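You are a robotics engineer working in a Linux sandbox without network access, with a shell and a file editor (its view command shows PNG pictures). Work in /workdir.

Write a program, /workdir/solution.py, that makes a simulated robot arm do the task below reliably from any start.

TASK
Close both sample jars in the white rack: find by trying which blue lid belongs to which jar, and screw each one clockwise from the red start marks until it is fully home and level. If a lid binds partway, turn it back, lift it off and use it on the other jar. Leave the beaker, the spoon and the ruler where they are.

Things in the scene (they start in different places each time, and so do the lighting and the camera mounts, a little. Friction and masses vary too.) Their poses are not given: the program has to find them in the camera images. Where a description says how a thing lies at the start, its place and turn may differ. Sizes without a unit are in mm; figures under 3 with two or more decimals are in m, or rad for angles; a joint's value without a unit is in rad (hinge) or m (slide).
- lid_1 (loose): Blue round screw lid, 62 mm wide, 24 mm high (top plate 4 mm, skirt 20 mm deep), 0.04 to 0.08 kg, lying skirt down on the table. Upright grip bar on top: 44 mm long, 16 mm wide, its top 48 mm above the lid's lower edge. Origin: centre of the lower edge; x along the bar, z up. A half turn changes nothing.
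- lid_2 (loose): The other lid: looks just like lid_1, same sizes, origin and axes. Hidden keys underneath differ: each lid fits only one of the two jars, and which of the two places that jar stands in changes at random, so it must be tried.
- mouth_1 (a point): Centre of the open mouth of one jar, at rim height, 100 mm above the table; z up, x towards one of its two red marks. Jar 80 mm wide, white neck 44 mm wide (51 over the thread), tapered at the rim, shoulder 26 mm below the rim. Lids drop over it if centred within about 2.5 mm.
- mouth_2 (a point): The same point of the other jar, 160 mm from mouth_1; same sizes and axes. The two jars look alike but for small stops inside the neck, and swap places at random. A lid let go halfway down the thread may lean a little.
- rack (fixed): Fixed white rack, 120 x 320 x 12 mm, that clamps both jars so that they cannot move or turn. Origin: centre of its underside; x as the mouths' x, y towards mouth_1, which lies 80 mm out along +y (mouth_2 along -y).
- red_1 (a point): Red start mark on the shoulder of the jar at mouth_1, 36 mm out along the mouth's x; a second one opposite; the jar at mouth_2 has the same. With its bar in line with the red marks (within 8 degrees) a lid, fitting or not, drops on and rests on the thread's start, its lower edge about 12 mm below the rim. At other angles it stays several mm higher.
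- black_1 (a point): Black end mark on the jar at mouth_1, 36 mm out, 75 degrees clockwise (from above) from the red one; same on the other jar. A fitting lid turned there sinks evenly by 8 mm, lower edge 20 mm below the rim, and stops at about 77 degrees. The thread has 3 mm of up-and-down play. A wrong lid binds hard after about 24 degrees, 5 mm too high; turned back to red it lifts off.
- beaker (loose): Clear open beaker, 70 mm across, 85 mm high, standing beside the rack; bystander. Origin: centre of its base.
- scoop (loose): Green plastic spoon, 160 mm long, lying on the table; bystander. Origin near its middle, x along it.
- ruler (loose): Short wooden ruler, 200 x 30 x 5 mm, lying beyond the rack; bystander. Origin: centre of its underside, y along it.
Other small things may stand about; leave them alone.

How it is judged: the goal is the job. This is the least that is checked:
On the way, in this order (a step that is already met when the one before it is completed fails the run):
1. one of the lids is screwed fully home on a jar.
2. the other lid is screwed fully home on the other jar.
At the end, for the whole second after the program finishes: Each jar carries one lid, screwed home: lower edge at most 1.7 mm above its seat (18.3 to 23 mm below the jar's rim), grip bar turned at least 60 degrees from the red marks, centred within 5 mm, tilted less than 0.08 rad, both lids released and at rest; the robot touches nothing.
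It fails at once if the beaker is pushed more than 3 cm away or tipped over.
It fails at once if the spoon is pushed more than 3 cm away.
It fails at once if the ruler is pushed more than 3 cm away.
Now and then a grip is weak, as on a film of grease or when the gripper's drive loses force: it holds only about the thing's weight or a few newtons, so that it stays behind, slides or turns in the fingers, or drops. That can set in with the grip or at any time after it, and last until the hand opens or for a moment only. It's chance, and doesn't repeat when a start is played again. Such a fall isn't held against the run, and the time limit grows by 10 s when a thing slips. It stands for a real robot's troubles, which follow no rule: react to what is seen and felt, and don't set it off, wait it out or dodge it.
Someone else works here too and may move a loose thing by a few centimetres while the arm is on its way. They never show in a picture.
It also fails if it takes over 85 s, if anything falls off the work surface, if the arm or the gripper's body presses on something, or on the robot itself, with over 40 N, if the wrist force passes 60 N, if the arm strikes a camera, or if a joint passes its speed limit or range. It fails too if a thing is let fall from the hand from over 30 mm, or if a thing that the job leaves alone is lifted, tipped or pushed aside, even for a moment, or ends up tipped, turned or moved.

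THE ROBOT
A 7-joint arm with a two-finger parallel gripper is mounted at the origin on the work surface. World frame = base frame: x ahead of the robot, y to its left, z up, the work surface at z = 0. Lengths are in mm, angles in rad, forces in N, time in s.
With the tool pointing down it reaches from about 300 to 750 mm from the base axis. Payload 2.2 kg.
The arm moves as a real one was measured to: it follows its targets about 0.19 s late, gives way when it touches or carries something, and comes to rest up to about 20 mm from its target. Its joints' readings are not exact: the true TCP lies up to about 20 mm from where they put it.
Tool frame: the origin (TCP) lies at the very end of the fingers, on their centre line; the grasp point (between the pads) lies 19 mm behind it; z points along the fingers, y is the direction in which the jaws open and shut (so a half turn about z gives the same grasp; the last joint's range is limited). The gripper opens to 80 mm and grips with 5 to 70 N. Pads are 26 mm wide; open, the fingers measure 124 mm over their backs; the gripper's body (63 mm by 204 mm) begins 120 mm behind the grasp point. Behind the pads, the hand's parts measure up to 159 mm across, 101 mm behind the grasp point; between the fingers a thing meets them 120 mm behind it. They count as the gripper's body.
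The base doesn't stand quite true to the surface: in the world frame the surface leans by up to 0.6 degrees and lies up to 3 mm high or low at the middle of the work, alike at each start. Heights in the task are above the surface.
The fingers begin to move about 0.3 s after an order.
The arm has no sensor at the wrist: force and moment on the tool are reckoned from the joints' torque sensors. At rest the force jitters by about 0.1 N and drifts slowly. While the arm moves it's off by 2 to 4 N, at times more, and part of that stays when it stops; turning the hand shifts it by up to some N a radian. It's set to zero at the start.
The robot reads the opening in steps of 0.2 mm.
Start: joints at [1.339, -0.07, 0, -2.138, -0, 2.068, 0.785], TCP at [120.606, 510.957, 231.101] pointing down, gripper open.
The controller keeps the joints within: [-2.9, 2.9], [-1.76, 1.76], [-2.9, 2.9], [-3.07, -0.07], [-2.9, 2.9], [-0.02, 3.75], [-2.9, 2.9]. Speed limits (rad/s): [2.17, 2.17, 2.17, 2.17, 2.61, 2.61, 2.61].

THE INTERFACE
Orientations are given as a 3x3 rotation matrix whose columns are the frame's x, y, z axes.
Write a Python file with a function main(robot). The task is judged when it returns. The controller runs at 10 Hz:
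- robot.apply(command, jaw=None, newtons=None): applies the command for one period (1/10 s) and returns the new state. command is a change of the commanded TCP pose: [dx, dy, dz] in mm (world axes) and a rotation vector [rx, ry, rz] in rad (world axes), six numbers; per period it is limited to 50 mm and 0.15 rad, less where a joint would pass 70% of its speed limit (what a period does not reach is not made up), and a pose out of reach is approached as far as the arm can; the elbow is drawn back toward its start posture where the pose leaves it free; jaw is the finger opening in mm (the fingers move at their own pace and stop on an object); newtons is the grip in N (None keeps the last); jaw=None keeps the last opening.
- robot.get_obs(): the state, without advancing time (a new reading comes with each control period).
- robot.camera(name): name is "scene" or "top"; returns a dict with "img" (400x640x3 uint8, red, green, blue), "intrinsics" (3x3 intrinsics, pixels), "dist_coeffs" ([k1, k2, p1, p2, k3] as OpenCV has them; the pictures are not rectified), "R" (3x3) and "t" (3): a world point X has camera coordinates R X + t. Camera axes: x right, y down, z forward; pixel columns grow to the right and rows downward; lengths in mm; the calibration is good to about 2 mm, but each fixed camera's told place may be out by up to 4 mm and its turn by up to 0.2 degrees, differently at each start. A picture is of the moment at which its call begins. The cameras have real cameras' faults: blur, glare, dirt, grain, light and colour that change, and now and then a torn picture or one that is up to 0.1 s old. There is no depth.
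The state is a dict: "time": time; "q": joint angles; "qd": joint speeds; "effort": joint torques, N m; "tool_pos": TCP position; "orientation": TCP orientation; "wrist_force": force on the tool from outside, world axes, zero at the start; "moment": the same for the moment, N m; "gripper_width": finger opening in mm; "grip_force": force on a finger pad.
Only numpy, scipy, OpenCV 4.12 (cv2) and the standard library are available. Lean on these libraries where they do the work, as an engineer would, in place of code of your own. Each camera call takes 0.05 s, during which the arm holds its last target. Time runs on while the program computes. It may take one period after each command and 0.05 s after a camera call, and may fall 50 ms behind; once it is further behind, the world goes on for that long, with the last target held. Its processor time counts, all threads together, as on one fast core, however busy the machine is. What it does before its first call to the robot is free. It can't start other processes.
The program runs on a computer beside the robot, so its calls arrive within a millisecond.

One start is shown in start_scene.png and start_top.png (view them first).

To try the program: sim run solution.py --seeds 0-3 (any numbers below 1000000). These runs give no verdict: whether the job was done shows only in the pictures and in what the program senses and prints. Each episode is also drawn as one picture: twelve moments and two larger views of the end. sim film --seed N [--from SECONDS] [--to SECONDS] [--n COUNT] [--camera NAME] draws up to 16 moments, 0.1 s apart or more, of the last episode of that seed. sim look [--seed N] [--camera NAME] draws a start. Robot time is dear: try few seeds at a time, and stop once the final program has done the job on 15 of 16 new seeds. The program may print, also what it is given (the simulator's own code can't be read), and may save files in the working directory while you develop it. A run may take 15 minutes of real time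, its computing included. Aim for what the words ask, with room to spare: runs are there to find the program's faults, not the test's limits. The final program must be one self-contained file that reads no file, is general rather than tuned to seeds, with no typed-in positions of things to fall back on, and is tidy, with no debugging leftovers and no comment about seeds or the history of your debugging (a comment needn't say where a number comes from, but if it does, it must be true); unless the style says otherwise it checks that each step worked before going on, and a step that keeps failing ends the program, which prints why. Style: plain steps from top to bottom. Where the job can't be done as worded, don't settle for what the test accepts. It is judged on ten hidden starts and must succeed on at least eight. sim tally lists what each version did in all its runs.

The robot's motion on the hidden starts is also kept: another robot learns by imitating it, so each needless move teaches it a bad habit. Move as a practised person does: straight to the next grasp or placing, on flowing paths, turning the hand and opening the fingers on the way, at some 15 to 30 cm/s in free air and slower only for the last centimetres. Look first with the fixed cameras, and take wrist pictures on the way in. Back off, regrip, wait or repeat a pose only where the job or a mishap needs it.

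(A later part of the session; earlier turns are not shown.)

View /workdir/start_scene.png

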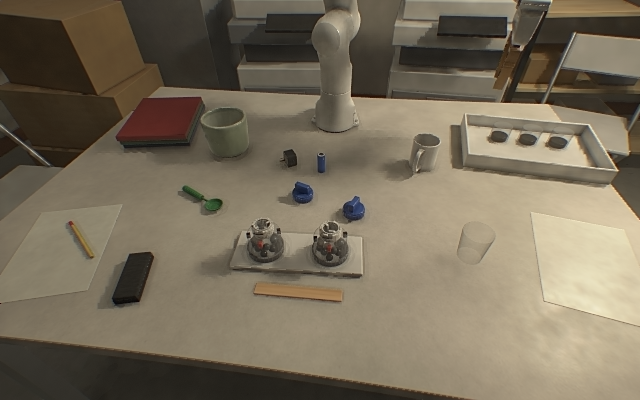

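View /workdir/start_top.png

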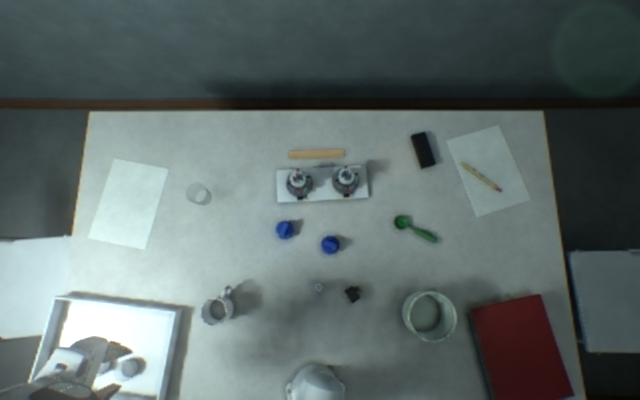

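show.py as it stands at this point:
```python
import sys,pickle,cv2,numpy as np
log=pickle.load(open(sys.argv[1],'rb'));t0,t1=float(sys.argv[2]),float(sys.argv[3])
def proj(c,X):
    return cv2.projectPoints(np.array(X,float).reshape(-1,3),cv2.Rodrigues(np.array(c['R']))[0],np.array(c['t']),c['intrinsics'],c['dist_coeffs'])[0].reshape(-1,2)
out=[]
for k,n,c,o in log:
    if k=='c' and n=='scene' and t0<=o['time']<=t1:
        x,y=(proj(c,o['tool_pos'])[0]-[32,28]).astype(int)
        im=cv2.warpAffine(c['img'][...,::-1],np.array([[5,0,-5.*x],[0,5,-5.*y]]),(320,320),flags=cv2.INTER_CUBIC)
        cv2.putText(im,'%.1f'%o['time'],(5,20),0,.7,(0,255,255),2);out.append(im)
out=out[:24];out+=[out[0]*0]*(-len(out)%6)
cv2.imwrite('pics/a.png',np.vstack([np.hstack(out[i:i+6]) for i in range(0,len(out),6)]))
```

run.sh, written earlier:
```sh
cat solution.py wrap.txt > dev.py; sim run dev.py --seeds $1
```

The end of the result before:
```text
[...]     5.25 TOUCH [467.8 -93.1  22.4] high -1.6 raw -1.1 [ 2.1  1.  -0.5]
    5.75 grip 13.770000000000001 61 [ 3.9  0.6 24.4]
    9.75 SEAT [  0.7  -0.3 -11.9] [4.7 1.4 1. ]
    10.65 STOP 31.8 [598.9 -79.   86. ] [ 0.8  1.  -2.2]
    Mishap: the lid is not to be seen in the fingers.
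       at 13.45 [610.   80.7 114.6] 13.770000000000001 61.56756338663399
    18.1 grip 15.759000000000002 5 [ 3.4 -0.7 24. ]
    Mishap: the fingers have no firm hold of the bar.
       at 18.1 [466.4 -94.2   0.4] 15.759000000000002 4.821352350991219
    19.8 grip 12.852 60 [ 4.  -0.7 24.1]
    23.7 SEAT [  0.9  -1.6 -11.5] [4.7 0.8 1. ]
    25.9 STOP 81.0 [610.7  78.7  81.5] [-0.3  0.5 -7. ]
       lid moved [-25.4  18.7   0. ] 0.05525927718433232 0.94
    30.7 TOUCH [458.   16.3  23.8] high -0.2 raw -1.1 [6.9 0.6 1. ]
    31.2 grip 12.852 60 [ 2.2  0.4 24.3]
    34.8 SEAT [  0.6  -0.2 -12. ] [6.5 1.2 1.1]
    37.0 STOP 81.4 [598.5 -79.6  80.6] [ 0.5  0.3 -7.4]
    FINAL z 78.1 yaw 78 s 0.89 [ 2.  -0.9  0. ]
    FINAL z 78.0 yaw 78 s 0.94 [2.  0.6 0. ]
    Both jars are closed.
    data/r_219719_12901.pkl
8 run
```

```bash
cd /workdir; python3 show.py data/r_219719_12901.pkl 11 14; cp pics/a.png pics/b.png; python3 show.py data/r_219651_13114.pkl 25 40; python3 -c "
import cv2,numpy as np
cv2.imwrite('pics/a.png',np.vstack([cv2.imread('pics/b.png'),cv2.imread('pics/a.png')]))"; ls pics/film_4*_22.png
```

View /workdir/pics/a.png

```text
pics/film_49_22.png
```

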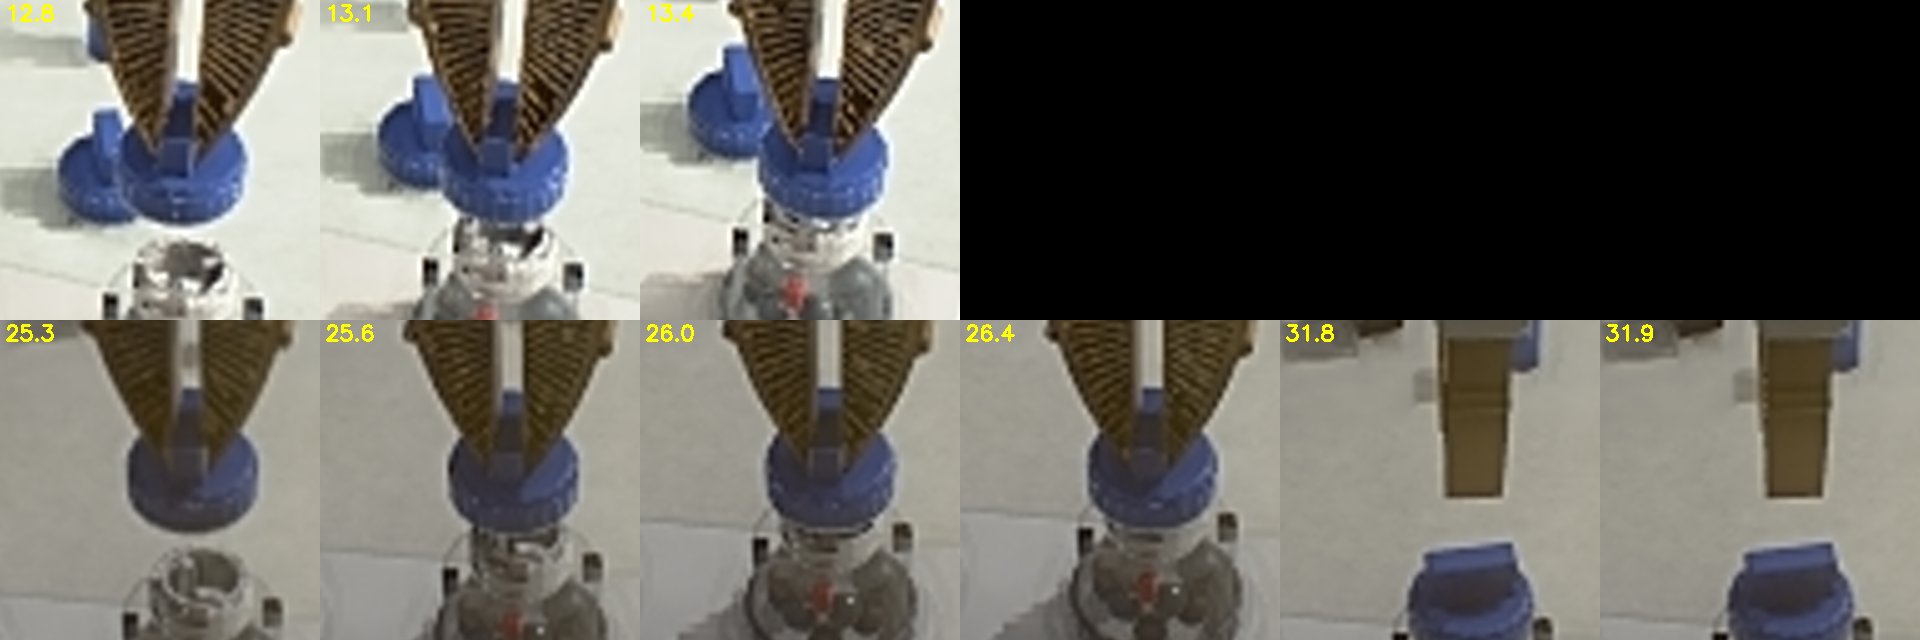

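```bash
cd /workdir && cat -n work.py
```

```bash
cd /workdir && cat run.sh wrap.txt edl.py; sim tally | tail -40
```

```text
     1	"""Close two sample jars with their keyed screw lids.
     2	
     3	The fixed cameras find the jars and the lids.  The scene camera guides the fingers onto a
     4	lid and the lid onto a jar, touch gives the heights, and the wrist torque tells a lid that
     5	binds from one that is home.  Lengths are in mm, angles in rad, forces in N, torques in N m.
     6	"""
     7	import itertools
     8	
     9	import cv2
    10	import numpy as np
    11	from scipy.ndimage import gaussian_filter1d
    12	from scipy.optimize import least_squares
    13	from scipy.spatial.transform import Rotation
    14	from scipy.special import expit
    15	
    16	cv2.setNumThreads(1)
    17	
    18	UP = np.array([0.0, 0.0, 1.0])
    19	FLAT = np.array([1.0, 1.0, 0.0])
    20	
    21	RACK_Z, RIM_Z = 12.0, 100.0
    22	START_Z, HOME_Z = 88.0, 80.0      # a lid's lower edge on the thread's start, and screwed home
    23	ON_THREAD_Z = 93.0                # lower than this, a lid has dropped over the neck
    24	MARK_R, MARK_Z = 36.0, 68.0       # the middle of a red mark as the scene camera sees it
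    25	PLATE_Z, BAR_Z = 24.0, 48.0       # tops of a lid's plate and bar
    26	HOME_TURN = np.radians(77)
    27	
    28	OPENING, NARROW, GRIP = 46.0, 32.0, 60.0
    29	EMPTY = 9.0                       # fingers closer than this hold no bar
    30	WEAK = 35.0                       # a pad force below this is a weak grip
    31	STOP_TORQUE = 0.6
    32	ATTEMPTS = 8
    33	
    34	# The arm's links (modified Denavit-Hartenberg: a, d, twist in quarter turns), and the
    35	# errors of its joint readings as fitted to pictures of the fingers.
    36	LINKS = [(0, 333, 0), (0, 0, -1), (0, 316, 1), (82.5, 0, 1), (-82.5, 384, -1), (0, 0, 1), (88, 0, 1)]
    37	JOINT_ERRORS = np.array([0.0112, 0.0058, -0.0004, -0.0064, 0.0126, -0.021, 0.0])
    38	TABLE_Z = -4.0
    39	
    40	
    41	class Failure(Exception):
    42	    """The job cannot go on."""
    43	
    44	
    45	class Mishap(Exception):
    46	    """A step went wrong; the lid has to be gripped afresh."""
    47	
    48	
    49	# ------------------------------------------------------------------ geometry
    50	
    51	def turn(yaw):
    52	    return Rotation.from_rotvec(yaw * UP).as_matrix()
    53	
    54	
    55	def down(yaw):
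    56	    return turn(yaw) @ np.diag([1.0, -1.0, -1.0])
    57	
    58	
    59	def half_turn(angle):
    60	    """The smallest angle that is the same for a thing that a half turn does not change."""
    61	    return (angle + np.pi / 2) % np.pi - np.pi / 2
    62	
    63	
    64	def apart(a, b):
    65	    return np.linalg.norm((a - b)[:2])
    66	
    67	
    68	def in_reach(p):
    69	    return p[0] > 200 and 250 < np.hypot(p[0], p[1]) < 800
    70	
    71	
    72	def cylinder(radius, z0, z1):
    73	    angles = np.linspace(0, 2 * np.pi, 24, endpoint=False)
    74	    return np.array([[radius * np.cos(a), radius * np.sin(a), z] for z in (z0, z1) for a in angles])
    75	
    76	
    77	def box(half_x, half_y, z0, z1):
    78	    return np.array(list(itertools.product((-half_x, half_x), (-half_y, half_y), (z0, z1))), float)
    79	
    80	
    81	def fingers(width):
    82	    sections = [(0, 11, 1), (35, 12.5, 18.5), (75, 12.5, 36), (120, 12.5, 34)]
    83	    return [np.array([[x, side * (width / 2 + y), -back] for back, half, thick in sections
    84	                      for x in (-half, half) for y in (0, thick)]) for side in (-1, 1)]
    85	
    86	
    87	def placed(parts, pos, rot=np.eye(3)):
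    88	    return [part @ rot.T + pos for part in parts]
    89	
    90	
    91	# A shape is a list of convex parts, each given by its corner points.
    92	LID = [cylinder(31, 0, PLATE_Z), box(22, 8, PLATE_Z, BAR_Z)]
    93	JAR = [cylinder(41, -100, -24), cylinder(26, -24, 0)]
    94	PALM = [box(36, 105, -200, -118)]
    95	
    96	
    97	class Lid:
    98	    def __init__(self, pos, yaw):
    99	        self.pos, self.yaw = pos, yaw
   100	        self.resting_place = pos
   101	
   102	    def parts(self):
   103	        return placed(LID, self.pos, turn(self.yaw))
   104	
   105	
   106	# ------------------------------------------------------------------ seeing
   107	
   108	class View:
   109	    """One picture, balanced so that the table is mid grey, with its camera model."""
   110	
   111	    def __init__(self, robot, name):
   112	        shot = robot.camera(name)
   113	        self.K, self.dist = np.array(shot["intrinsics"], float), np.array(shot["dist_coeffs"], float)
   114	        self.R, self.t = np.array(shot["R"], float), np.array(shot["t"], float)
   115	        self.rvec, self.eye = cv2.Rodrigues(self.R)[0], -self.R.T @ self.t
   116	        table = np.median(shot["img"][130:320:4, 160:480:4], axis=(0, 1))
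   117	        self.img = shot["img"] * (128 / np.maximum(table, 1)).astype(np.float32)
   118	        r, g, b = cv2.split(self.img)
   119	        self.red = r - g
   120	        self.blue = np.maximum(b - (r + g) / 2, -4)
   121	        self.orange = np.clip(150 * (r - b) / (r + b + 20), 0, 50)
   122	
   123	    def pixels(self, points):
   124	        points = np.reshape(points, (-1, 3)).astype(float)
   125	        return cv2.projectPoints(points, self.rvec, self.t, self.K, self.dist)[0][:, 0]
   126	
   127	    def at_height(self, pixel, z):
   128	        x, y = cv2.undistortPoints(np.array([[pixel]], float), self.K, self.dist)[0, 0]
   129	        ray = self.R.T @ [x, y, 1]
   130	        return self.eye + ray * (z - self.eye[2]) / ray[2]
   131	
   132	    def across(self, point):
   133	        """The two directions in which a shift of the point shows in the picture."""
   134	        side = np.cross(point - self.eye, UP)
   135	        axes = np.array([side, np.cross(side, point - self.eye)])
   136	        return axes / np.linalg.norm(axes, axis=1, keepdims=True)
   137	
   138	    def distance(self, parts, grid):
   139	        """How many pixels each grid point lies outside a shape's outline; negative inside."""
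   140	        nearest = np.full(len(grid), np.inf)
   141	        for part in parts:
   142	            px = self.pixels(part)
   143	            hull = px[cv2.convexHull(px.astype(np.float32), returnPoints=False)[:, 0]]
   144	            edge = np.roll(hull, -1, 0) - hull
   145	            normal = edge[:, ::-1] * [1, -1] / (np.linalg.norm(edge, axis=1, keepdims=True) + 1e-9)
   146	            nearest = np.minimum(nearest, (normal @ grid.T - (normal * hull).sum(1)[:, None]).max(0))
   147	        return nearest
   148	
   149	    def window(self, parts, margin):
   150	        px, last = self.pixels(np.vstack(parts)), np.array(self.red.shape[::-1]) - 1
   151	        lo, hi = np.clip([px.min(0) - margin, px.max(0) + margin], 0, last).astype(int)
   152	        return np.mgrid[lo[0]:hi[0] + 1, lo[1]:hi[1] + 1].reshape(2, -1).T
   153	
   154	    def share_seen(self, parts, hidden):
   155	        grid = self.window(parts, 0)
   156	        inside = grid[self.distance(parts, grid) < 0]
   157	        return np.sum(self.distance(hidden, inside) > 0) / max(len(inside), 1)
   158	
   159	    def fit(self, colour, shape, starts, hidden):
   160	        """Fit the outline of shape(x) to a colour map, leaving out what the hidden parts cover.
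   161	
   162	        Returns x and a score, which is 1 for a perfect match.
   163	        """
   164	        starts = np.array(starts, float)
   165	        grid = self.window([part for start in starts for part in shape(start)], 5)
   166	        grid = grid[self.distance(hidden, grid) > 1.5]
   167	        seen = colour[grid[:, 1], grid[:, 0]].astype(float)
   168	        if np.sum(seen > 15) < 40:
   169	            return starts[0], 0.0
   170	        seen /= np.median(seen[seen > 15])
   171	        shading = np.c_[np.ones(len(grid)), (grid - grid.mean(0)) / 20]
   172	        prior = np.diag([3.0, 10.0, 10.0, 100.0])
   173	
   174	        def misfit(x):
   175	            mask = expit(-self.distance(shape(x), grid) / 0.55)
   176	            basis = np.c_[shading * mask[:, None], 1 - mask]
   177	            return basis @ np.linalg.solve(basis.T @ basis + prior, basis.T @ seen + prior[0]) - seen
   178	
   179	        # The solver's difference steps are relative, so the unknowns are counted from 100.
   180	        origin = min(starts, key=lambda start: np.sum(misfit(start) ** 2)) - 100
   181	        best = least_squares(lambda x: misfit(origin + x), np.full(len(origin), 100.0), loss="soft_l1",
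   182	                             f_scale=0.2, diff_step=1e-3, max_nfev=12, ftol=1e-3, xtol=1e-5)
   183	        return origin + best.x, 1 - np.mean(best.fun ** 2) / (seen.var() + 1e-6)
   184	
   185	    def blue_spots(self, z, least_area):
   186	        """Where lids with their lower edge at height z would have to be to give the blue patches."""
   187	        mask = (cv2.GaussianBlur(self.blue, (0, 0), 1) > 20).astype(np.uint8)
   188	        _, _, stats, centres = cv2.connectedComponentsWithStats(mask)
   189	        spots = [self.at_height(centre, z + 20) - 20 * UP
   190	                 for centre, area in zip(centres[1:], stats[1:, cv2.CC_STAT_AREA]) if least_area < area < 1500]
   191	        return [spot for spot in spots if in_reach(spot)]
   192	
   193	
   194	def find_rack(view):
   195	    """The point midway between the mouths and the red marks' yaw, from the two nearer red marks."""
   196	    red = cv2.GaussianBlur(view.red, (0, 0), 1) - cv2.GaussianBlur(view.red, (0, 0), 4)
   197	    peaks = (red == cv2.dilate(red, np.ones((7, 7)))) & (red > 8)
   198	    marks = []
   199	    for v, u in np.argwhere(peaks[5:-5, 5:-5]) + 5:
   200	        r, g, b = view.img[v - 1:v + 2, u - 1:u + 2].mean((0, 1))
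   201	        m = cv2.moments(np.maximum(red[v - 5:v + 6, u - 5:u + 6] - 0.3 * red[v, u], 0))
   202	        spot = view.at_height((u - 5 + m["m10"] / m["m00"], v - 5 + m["m01"] / m["m00"]), MARK_Z)
   203	        if r - g > 1.5 * abs(g - b) and in_reach(spot):
   204	            marks.append((red[v, u], spot))
   205	    pairs = [(min(s, t), a, b) for (s, a), (t, b) in itertools.permutations(marks, 2)
   206	             if abs(apart(a, b) - 160) < 6 and a[1] > b[1]]
   207	    if not pairs:
   208	        return None
   209	    _, a, b = max(pairs, key=lambda pair: pair[0])
   210	    yaw = np.arctan2(b[0] - a[0], a[1] - b[1])
   211	    return np.r_[(a + b) / 2 + turn(yaw) @ [-MARK_R, 0, RIM_Z - MARK_Z], yaw]
   212	
   213	
   214	def fit_lid(view, spot, hidden, free=np.eye(3)[:2]):
   215	    """The lid that best matches the picture near a spot, shifted along the free axes, and its score."""
   216	    def lid(x):
   217	        return Lid(spot + x[1:] @ free, x[0] / 30)
   218	
   219	    x = np.zeros(1 + len(free))
   220	    for count in (4, 12):
   221	        starts = [np.r_[x[0] + 30 * np.pi * k / count, x[1:]] for k in range(count)]
   222	        x, score = view.fit(view.blue, lambda x: lid(x).parts(), starts, hidden)
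   223	    return lid(x), score * (view.share_seen(lid(x).parts(), hidden) > 0.45)
   224	
   225	
   226	def fit_lid_from_above(view, spot):
   227	    """The lid near a spot in the top picture, its yaw taken from the shading of the bar, and its score."""
   228	    shift, score = view.fit(view.blue, lambda x: placed(LID[:1], spot + np.r_[x, 0]), [(0, 0)], [])
   229	    pos = spot + np.r_[shift, 0]
   230	    x, y = np.mgrid[-30:31:2, -30:31:2]
   231	    px = view.pixels(pos + np.dstack([x, y, np.full(x.shape, 40)])).reshape(*x.shape, 2).astype(np.float32)
   232	    shade = cv2.GaussianBlur(cv2.remap(view.img.sum(2), px, None, cv2.INTER_CUBIC), (0, 0), 1)
   233	    dx, dy = np.gradient(shade)
   234	    across_bar = np.angle(np.sum((np.hypot(x, y) < 16) * (dx + 1j * dy) ** 2)) / 2
   235	    return Lid(pos, across_bar + np.pi / 2), score
   236	
   237	
   238	# ------------------------------------------------------------------ moving
   239	
   240	class Arm:
   241	    """Steers a point (the fingertips' middle, or the held lid's origin) and the hand's yaw.
   242	
   243	    A pose is x, y, z, two small tilts and the yaw.  A PI loop makes up for friction and sag;
   244	    `error` is what sight and touch say must be added to the joints' idea of the position.
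   245	    """
   246	    RESPONSE = np.array([0.02, 0.25, 0.42, 0.25, 0.06])   # how the last five goals show in the pose
   247	    STIFFEN = np.array([0.42, 0.42, 0.2, 0.5, 0.5, 0.0])
   248	    MAX_STEP = np.array([35, 35, 35, 0.02, 0.02, 0.14])
   249	    # Integral gains: in free air, when lining up, when sliding on the rim, and for the yaw alone.
   250	    FREE = np.array([0.14, 0.14, 0.14, 0.23, 0.23, 0.1])
   251	    FINE = np.array([0.27, 0.27, 0.06, 0.23, 0.23, 0.12])
   252	    SLIDE = np.array([0.7, 0.7, 0.0, 0.0, 0.0, 0.1])
   253	    YAW = np.array([0.0, 0.0, 0.0, 0.0, 0.0, 0.2])
   254	
   255	    def __init__(self, robot):
   256	        self.robot, self.pose = robot, np.zeros(6)
   257	        self.read(robot.get_obs())
   258	        self.goal, self.order, self.trim = self.pose, self.pose, np.zeros(6)
   259	        self.goals = np.tile(self.pose, (len(self.RESPONSE), 1))
   260	        self.error, self.cov = np.zeros(3), np.diag([5.0, 5.0, 2.0]) ** 2
   261	        self.held = np.zeros(3)
   262	        self.jaw, self.holding, self.slipped = None, False, False
   263	
   264	    def read(self, obs):
   265	        frame, origin, shift, twist = Rotation.identity(), np.zeros(3), np.zeros(3), np.zeros(3)
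   266	        for (a, d, quarters), q, dq in zip(LINKS, obs["q"], JOINT_ERRORS):
   267	            frame = frame * Rotation.from_euler("XZ", [quarters * np.pi / 2, q])
   268	            origin = origin + frame.apply([a * np.cos(q), -a * np.sin(q), d])
   269	            twist += frame.apply(UP) * dq
   270	            shift += np.cross(frame.apply(UP) * dq, obs["tool_pos"] - origin)
   271	        self.rot = Rotation.from_rotvec(twist).as_matrix() @ obs["orientation"]
   272	        yaw = np.unwrap([self.pose[5], np.arctan2(self.rot[1, 0], self.rot[0, 0])])[1]
   273	        last = self.pose
   274	        self.pose = np.r_[obs["tool_pos"] + shift - TABLE_Z * UP, self.rot[1, 2], -self.rot[0, 2], yaw]
   275	        self.velocity = (self.pose - last)[:3] * 10
   276	        self.width, self.squeeze = obs["gripper_width"], obs["grip_force"]
   277	        self.lift, self.torque = obs["wrist_force"][2], obs["moment"][2]
   278	        self.time = obs["time"]  #DEBUG
   279	
   280	    @property
   281	    def yaw(self):
   282	        return self.pose[5]
   283	
   284	    @property
   285	    def tcp(self):
   286	        return self.pose[:3] + self.error
   287	
   288	    @property
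   289	    def point(self):
   290	        return self.tcp + self.rot @ self.held
   291	
   292	    @property
   293	    def target(self):
   294	        return self.goal[:3] + self.error + down(self.goal[5]) @ self.held
   295	
   296	    @property
   297	    def behind(self):
< truncated lines 298-501 >
...ed", seen.pos - lid.pos, half_turn(seen.yaw - lid.yaw), round(score, 2))  #DEBUG
   502	        if score > 0.8 and apart(seen.pos, lid.pos) > 8:
   503	            lid.pos = seen.pos
   504	            if view.share_seen(seen.parts(), self.arm.parts()) > 0.9:
   505	                lid.yaw += half_turn(seen.yaw - lid.yaw)
   506	
   507	    def see_held_lid(self, lid):
   508	        arm, view = self.arm, View(self.robot, "scene")
   509	        axes = view.across(arm.point)
   510	        miss, score = view.fit(view.blue, lambda x: placed(LID, arm.point + x @ axes, turn(arm.yaw)),
   511	                               [(0, up) for up in (0, 10, -10, -20)], arm.parts() + self.other_lids(lid))
   512	        print("   held", miss, round(score, 2), "err", arm.error, "at", arm.point)  #DEBUG
   513	        self.unseen = 0 if score > 0.7 else self.unseen + 1
   514	        if self.unseen > 2:
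   515	            raise Mishap("the lid is not to be seen in the fingers")
   516	        if self.unseen:
   517	            return
   518	        if np.linalg.norm(miss) > 5:   # taken to be off-centre along its bar, until touch says otherwise
   519	            along = axes @ arm.rot[:, 0]
   520	            arm.held = arm.held + [along @ miss / (along @ along), 0, 0]
   521	            miss = miss - along * (along @ miss) / (along @ along)
   522	        arm.correct(axes, miss, 0.7 + 0.012 * np.linalg.norm(arm.velocity))
   523	
   524	    def go_over(self, spot, yaw, end_speed):
   525	        """Up, across and down to a spot, clear of the jars."""
   526	        start = self.arm.target
   527	        line = np.linspace(start, spot, 30)
   528	        passes_lid = any(lid.pos[2] > 50 and apart(p, lid.pos) < 90 for lid in self.lids for p in line)
   529	        cruise = max(165.0 if passes_lid else 145.0, spot[2] + 10)
   530	        room = min(apart(start, mouth) for mouth in self.mouths) - 95
   531	        lean = np.clip(room / (apart(start, spot) + 1e-6), 0, 0.3)
   532	        rise = [(start + lean * (spot - start)) * FLAT + cruise * UP] if start[2] < cruise else []
   533	        legs = rise + [spot * FLAT + cruise * UP] if apart(start, spot) > 20 else []
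   534	        self.arm.travel(legs + [spot], yaw, end_speed)
   535	
   536	    def pick(self, lid):
   537	        """Straddle the bar, feel the lid's top with the fingertips, and grip."""
   538	        arm, on_jar = self.arm, self.jar_under(lid.pos) is not None
   539	        if on_jar:
   540	            lid.yaw = self.red_yaw - 0.7 + half_turn(lid.yaw - self.red_yaw + 0.7)
   541	        else:
   542	            mid_range = np.arctan2(lid.pos[1], lid.pos[0]) + np.pi / 4   # of the last joint
   543	            yaws = [yaw for yaw in half_turn(lid.yaw) + np.pi * np.arange(-1, 2) if abs(yaw - mid_range) < 2.4]
   544	            lid.yaw = min(yaws, key=lambda yaw: abs(yaw - arm.yaw) + 1.5 * abs(yaw - self.red_yaw))
   545	
   546	        def look():
   547	            view = View(self.robot, "scene")
   548	            if not on_jar:
   549	                self.see_lying_lid(view, lid)
   550	            self.see_fingers(view, lid)
   551	
   552	        def aim():
   553	            if arm.tcp[2] < lid.pos[2] + PLATE_Z + 5:   # the fingers are slow to start
   554	                arm.jaw = 0.0
   555	            return lid.pos + PLATE_Z * UP, lid.yaw
   556	
   557	        arm.jaw = NARROW if any(25 < apart(lid.pos, mouth) < 100 for mouth in self.mouths) else OPENING
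   558	        self.go_over(lid.pos + (BAR_Z + 48) * UP, lid.yaw, 80)
   559	        arm.lower(aim, lid.pos[2] + 12, look, lid.pos[2] + BAR_Z + 6)
   560	        high = arm.tcp[2] - lid.pos[2] - PLATE_Z
   561	        print(arm.time, "TOUCH", arm.tcp, "high", round(high, 1), "raw", round(arm.pose[2] - PLATE_Z, 1), arm.error)  #DEBUG
   562	        if high > 14:
   563	            raise Mishap("the fingers came down on something")
   564	        if lid.pos[2] == 0 and abs(high) < 6:
   565	            arm.correct(UP, -high, 0.5)
   566	        lid.pos = lid.pos * FLAT + (arm.tcp[2] - PLATE_Z) * UP
   567	        if not on_jar:
   568	            lid.resting_place = lid.pos
   569	        arm.grip(lid.pos)
   570	
   571	    def seat(self, lid, mouth):
   572	        """Carry the lid to a jar and set it on the thread's start, its bar in line with the red marks."""
   573	        arm, self.unseen = self.arm, 0
   574	        if arm.width > 16:
   575	            raise Mishap("the bar is not square between the fingers")
   576	        self.go_over(mouth + 38 * UP, self.red_yaw, 60)
   577	        arm.lower(lambda: (mouth, self.red_yaw), HOME_Z - 6, lambda: self.see_held_lid(lid), RIM_Z + 4)
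   578	        print(arm.time, "SEAT", arm.point - mouth, arm.error)  #DEBUG
   579	        if arm.point[2] > RIM_Z - 4:
   580	            self.slide_in(lid, mouth)
   581	            print(arm.time, "SEAT2", arm.point - mouth, arm.error)  #DEBUG
   582	        if arm.slipped:
   583	            raise Mishap("the grip went weak on the way")
   584	        if arm.point[2] > START_Z + 2.5:
   585	            raise Mishap("the lid does not sit down on the thread's start")
   586	
   587	    def slide_in(self, lid, mouth):
   588	        """Slide a lid that stands on the rim to the middle, then in widening circles, until it drops."""
   589	        arm, trim = self.arm, self.arm.trim
   590	        if arm.point[2] > RIM_Z + 1.5:   # it hangs lower in the fingers than was thought
   591	            arm.held = arm.held + [0, 0, arm.point[2] - RIM_Z + 1]
   592	        self.see_held_lid(lid)
   593	        rim = arm.point[2]
   594	        for n in range(35):
   595	            circle = turn(0.45 * n) @ [max(0.0, 0.18 * (n - 8)), 0, 0]
   596	            arm.step(mouth * FLAT + circle + (rim - 4) * UP, self.red_yaw, arm.SLIDE)
   597	            print("      slide", arm.point - mouth, round(arm.lift, 1))  #DEBUG
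   598	            if arm.point[2] < rim - 2:
   599	                break
   600	        arm.trim = trim
   601	        spot = arm.point * FLAT + RIM_Z * UP
   602	        arm.lower(lambda: (spot, self.red_yaw), HOME_Z - 6)
   603	
   604	    def screw(self):
   605	        """Turn the lid clockwise until it stops.  True if it is home there, False if it binds."""
   606	        arm = self.arm
   607	        yaw, width, torques = arm.yaw, arm.width, [arm.torque]
   608	        start = arm.point  #DEBUG
   609	        while arm.torque - np.median(torques[-10:]) < STOP_TORQUE:
   610	            if arm.width > width + 4 or self.red_yaw - yaw > HOME_TURN + 0.55:
   611	                raise Mishap("the lid does not come to a stop in a firm grip")
   612	            torques.append(arm.torque)
   613	            yaw -= 0.08 if self.red_yaw - arm.yaw < HOME_TURN - 0.25 else 0.04
   614	            arm.twist(yaw, 4.5)
   615	            print("      %.1f lag %.3f M %.2f w %.1f g %.0f F %.1f" % (np.degrees(self.red_yaw - arm.yaw), arm.behind[5], arm.torque - torques[0], arm.width, arm.squeeze, arm.lift), arm.point - start) if VERB else 0  #DEBUG
   616	        turned = self.red_yaw - arm.yaw
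   617	        print(arm.time, "STOP", round(np.degrees(turned), 1), arm.point, arm.point - start)  #DEBUG
   618	        print(f"The lid stops {np.degrees(turned):.0f} degrees from the red marks.")
   619	        if np.radians(50) < turned < np.radians(71):
   620	            raise Mishap("the lid stopped short of the black marks")
   621	        return turned > np.radians(50)
   622	
   623	    def turn_back(self):
   624	        """Turn a lid that binds back to the red marks."""
   625	        arm = self.arm
   626	        width = arm.width
   627	        for yaw in np.minimum(arm.yaw + 0.1 * np.arange(1, 22), self.red_yaw):
   628	            arm.twist(yaw, 0.0, arm.YAW)
   629	            if arm.width > width + 2:
   630	                break
   631	            if arm.yaw > self.red_yaw - 0.08:
   632	                return
   633	        raise Mishap("the lid does not turn back to the red marks")
   634	
   635	    def regrip(self, lid):
   636	        """Set a badly held lid down, level it with the fingertips and grip it afresh."""
   637	        arm, jar = self.arm, self.jar_under(self.arm.point)
   638	        at_jar = jar is not None and arm.point[2] < RIM_Z + 3
   639	        spot, yaw = self.mouths[jar] if at_jar else lid.resting_place, arm.yaw
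   640	        arm.holding = False
   641	        if not at_jar and apart(arm.point, spot) > 15:
   642	            self.go_over(spot + 35 * UP, yaw, 60)
   643	        if at_jar or arm.point[2] > spot[2] + 2:
   644	            arm.lower(lambda: (spot, yaw), -30)
   645	        if arm.width < EMPTY:
   646	            raise Mishap("the lid slipped out of the fingers")
   647	        origin = arm.point
   648	        arm.let_go(NARROW)
   649	        arm.lower(lambda: (origin + PLATE_Z * UP, yaw), -10)
   650	        arm.grip(origin * FLAT + (arm.tcp[2] - PLATE_Z) * UP)
   651	
   652	    def find_again(self, lid):
   653	        """Open the hand, take it out of the way and see where a lost lid has got to."""
   654	        arm, jar = self.arm, self.jar_under(self.arm.point)
   655	        arm.let_go(OPENING)
   656	        under_hand = self.surface_under(arm.tcp)
   657	        arm.travel([arm.target * FLAT + max(arm.target[2], 120 if jar is None else 185) * UP], arm.goal[5])
   658	        view = View(self.robot, "scene")
   659	        hidden = self.other_lids(lid) + arm.parts()
   660	        if jar is None:
   661	            seen, score = fit_lid(view, under_hand, hidden + self.jars())
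   662	            score *= apart(seen.pos, under_hand) < 40 and view.share_seen(seen.parts(), self.jars()) > 0.8
   663	        else:
   664	            seen, score = self.fit_lid_on_jar(view, jar, hidden)
   665	        print("   again", seen.pos, round(seen.yaw, 2), round(score, 2))  #DEBUG
   666	        if score < 0.85:
   667	            seen = self.search(lid)
   668	        lid.pos, lid.yaw = seen.pos, seen.yaw
   669	
   670	    def fit_lid_on_jar(self, view, jar, hidden):
   671	        return fit_lid(view, self.mouths[jar] * FLAT + START_Z * UP, hidden, UP[None])
   672	
   673	    def search(self, lid):
   674	        """Swing the arm out of the top camera's way and look for the lid with both cameras."""
   675	        side = 1.0 if self.arm.tcp[1] > np.mean(self.mouths, axis=0)[1] else -1.0
   676	        self.go_over(turn(side) @ [480, 0, 220], side * 0.5, 0)
   677	        others = [other.pos for other in self.lids if other is not lid]
   678	        for _ in range(4):
   679	            scene, top = View(self.robot, "scene"), View(self.robot, "top")
   680	            for spot in top.blue_spots(START_Z, 100):
   681	                jar = self.jar_under(spot)
   682	                if jar is not None and all(apart(spot, pos) > 45 for pos in others):
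   683	                    seen, score = self.fit_lid_on_jar(scene, jar, self.other_lids(lid))
   684	                    if score > 0.7:
   685	                        return seen
   686	            for seen in self.lying_lids(scene, top, self.other_lids(lid)):
   687	                if all(apart(seen.pos, pos) > 50 for pos in others):
   688	                    return seen
   689	        raise Failure("the lid is not to be found lying skirt down")
   690	
   691	    def close_a_jar(self, lid, open_jars):
   692	        """Try the lid on the open jars, the nearer first.  Returns the jar that it closed."""
   693	        arm, troubled, binds_on = self.arm, False, None
   694	        jars = sorted(open_jars, key=lambda jar: apart(self.mouths[jar], lid.pos))
   695	        for _ in range(ATTEMPTS):
   696	            try:
   697	                if troubled and arm.holding and arm.width > EMPTY:
   698	                    self.regrip(lid)
   699	                elif troubled:
   700	                    self.find_again(lid)
   701	                troubled = False
   702	                if not arm.holding:
   703	                    self.pick(lid)
   704	                jar = self.jar_engaged()
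   705	                if jar is not None and jar == binds_on:
   706	                    self.turn_back()
   707	                    jar = None
   708	                if jar is None:
   709	                    jar = jars[-1] if jars[0] == binds_on else jars[0]
   710	                    self.seat(lid, self.mouths[jar])
   711	                if self.screw():
   712	                    lid.pos, lid.yaw = self.mouths[jar] * FLAT + HOME_Z * UP, self.red_yaw - HOME_TURN
   713	                    arm.let_go(OPENING)
   714	                    return jar
   715	                # Binding on the last jar left points to a crooked grip.
   716	                troubled = len(jars) == 1 or binds_on is not None
   717	                binds_on, reason = jar, "it binds"
   718	            except Mishap as mishap:
   719	                print(f"Mishap: {mishap}.")
   720	                print("   at", arm.time, arm.point, arm.width, arm.squeeze)  #DEBUG
   721	                troubled, reason = True, mishap
   722	        raise Failure(f"a lid is not home after {ATTEMPTS} attempts ({reason})")
   723	
   724	    def looks_home(self, lid):
   725	        """Whether the released lid sits low on its jar with its bar towards the black marks."""
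   726	        view = View(self.robot, "scene")
   727	        seen, score = fit_lid(view, lid.pos, self.arm.parts() + self.other_lids(lid), UP[None])
   728	        s2, _ = fit_lid(view, lid.pos, self.arm.parts())  #DEBUG
   729	        print("FINAL z %.1f yaw %.0f s %.2f" % (seen.pos[2], np.degrees(half_turn(self.red_yaw - seen.yaw - 1) + 1), score), s2.pos - lid.pos)  #DEBUG
   730	        return score > 0.7 and seen.pos[2] < HOME_Z + 4.5 and abs(half_turn(seen.yaw - lid.yaw)) < 0.4
   731	
   732	    def withdraw(self):
   733	        self.arm.travel([self.arm.target + 80 * UP], self.arm.goal[5])
   734	        self.arm.stay(2)
   735	
   736	
   737	VERB = 0  #DEBUG
   738	def main(robot):
   739	    np.set_printoptions(precision=1, suppress=True)  #DEBUG
   740	    job = Job(robot)
   741	    try:
   742	        job.survey()
   743	        first, second = job.lids
   744	        first_jar = job.close_a_jar(first, [0, 1])
   745	        second_jar = job.close_a_jar(second, [1 - first_jar])
   746	        job.withdraw()
   747	        for lid, jar in ((first, first_jar), (second, second_jar)):
   748	            if not any(job.looks_home(lid) for _ in range(3)):
   749	                print("A lid does not look home; screwing it on again.")
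   750	                job.close_a_jar(lid, [jar])
   751	                job.withdraw()
   752	                if not any(job.looks_home(lid) for _ in range(3)):
   753	                    raise Failure("a lid felt home twice but does not look it")
   754	        print("Both jars are closed.")
   755	    except (Failure, Mishap) as reason:
   756	        print(f"Stopped: {reason}.")
```

```text
cat work.py wrap.txt > dev.py; sim run dev.py --seeds $1

_main = main
def main(robot):
    import pickle, time, traceback
    log = []
    class P:
        def apply(s, c, jaw=None, newtons=None):
            o = robot.apply(c, jaw, newtons); log.append(('a', np.array(c), jaw, o)); return o
        def get_obs(s): return robot.get_obs()
        def camera(s, n):
            o = robot.get_obs(); c = robot.camera(n); log.append(('c', n, c, o)); return c
    try: _main(P())
    except Exception: print(traceback.format_exc())
    e = log[0][2]['t']
    name = 'data/r_%d_%d.pkl' % (time.time() % 1e6, abs(e[0] * 100))
    pickle.dump(log, open(name, 'wb')); print(name)
s=open('work.py').read()
def rep(a,b):
    global s
    assert s.count(a)==1,(s.count(a),a)
    s=s.replace(a,b)
def cut(a,b,new):
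    global s
    i=s.index(a);j=s.index(b,i) if b else len(s)
    s=s[:i]+new+s[j:]
def save(): open('work.py','w').write(s)
version 1, grab.py: 2 runs, on seeds 0-1; peak wrist force 0 N, highest fall 0 mm, largest shift of a thing to be left alone 0 mm
version 2, grab.py: 14 runs, on seeds 2-15; peak wrist force 0 N, highest fall 0 mm, largest shift of a thing to be left alone 0 mm
version 3, ex1.py: 2 runs, on seeds 0-1; peak wrist force 1 N, highest fall 0 mm, largest shift of a thing to be left alone 0 mm
version 4, dev.py: 2 runs, on seeds 0-1; peak wrist force 9 N, highest fall 0 mm, largest shift of a thing to be left alone 0 mm
version 5, cal.py: 3 runs, on seeds 3-5; peak wrist force 2 N, highest fall 0 mm, largest shift of a thing to be left alone 0 mm
version 6, dev.py: 2 runs, on seeds 0-1; peak wrist force 9 N, highest fall 0 mm, largest shift of a thing to be left alone 0 mm
version 7, dev.py: 4 runs, on seeds 2-5; peak wrist force 12 N, highest fall 0 mm, largest shift of a thing to be left alone 0 mm
version 8, dev.py: 4 runs, on seeds 4-7; peak wrist force 10 N, highest fall 0 mm, largest shift of a thing to be left alone 0 mm
version 9, dev.py: 4 runs, on seeds 8-11; peak wrist force 10 N, highest fall 0 mm, largest shift of a thing to be left alone 0 mm
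version 10, drop.py: 4 runs, on seeds 12-15; peak wrist force 17 N, highest fall 104 mm, largest shift of a thing to be left alone 0 mm
version 11, dev.py: 8 runs, on seeds 20-27; peak wrist force 10 N, highest fall 0 mm, largest shift of a thing to be left alone 0 mm
The program as it stands hasn't run.
```

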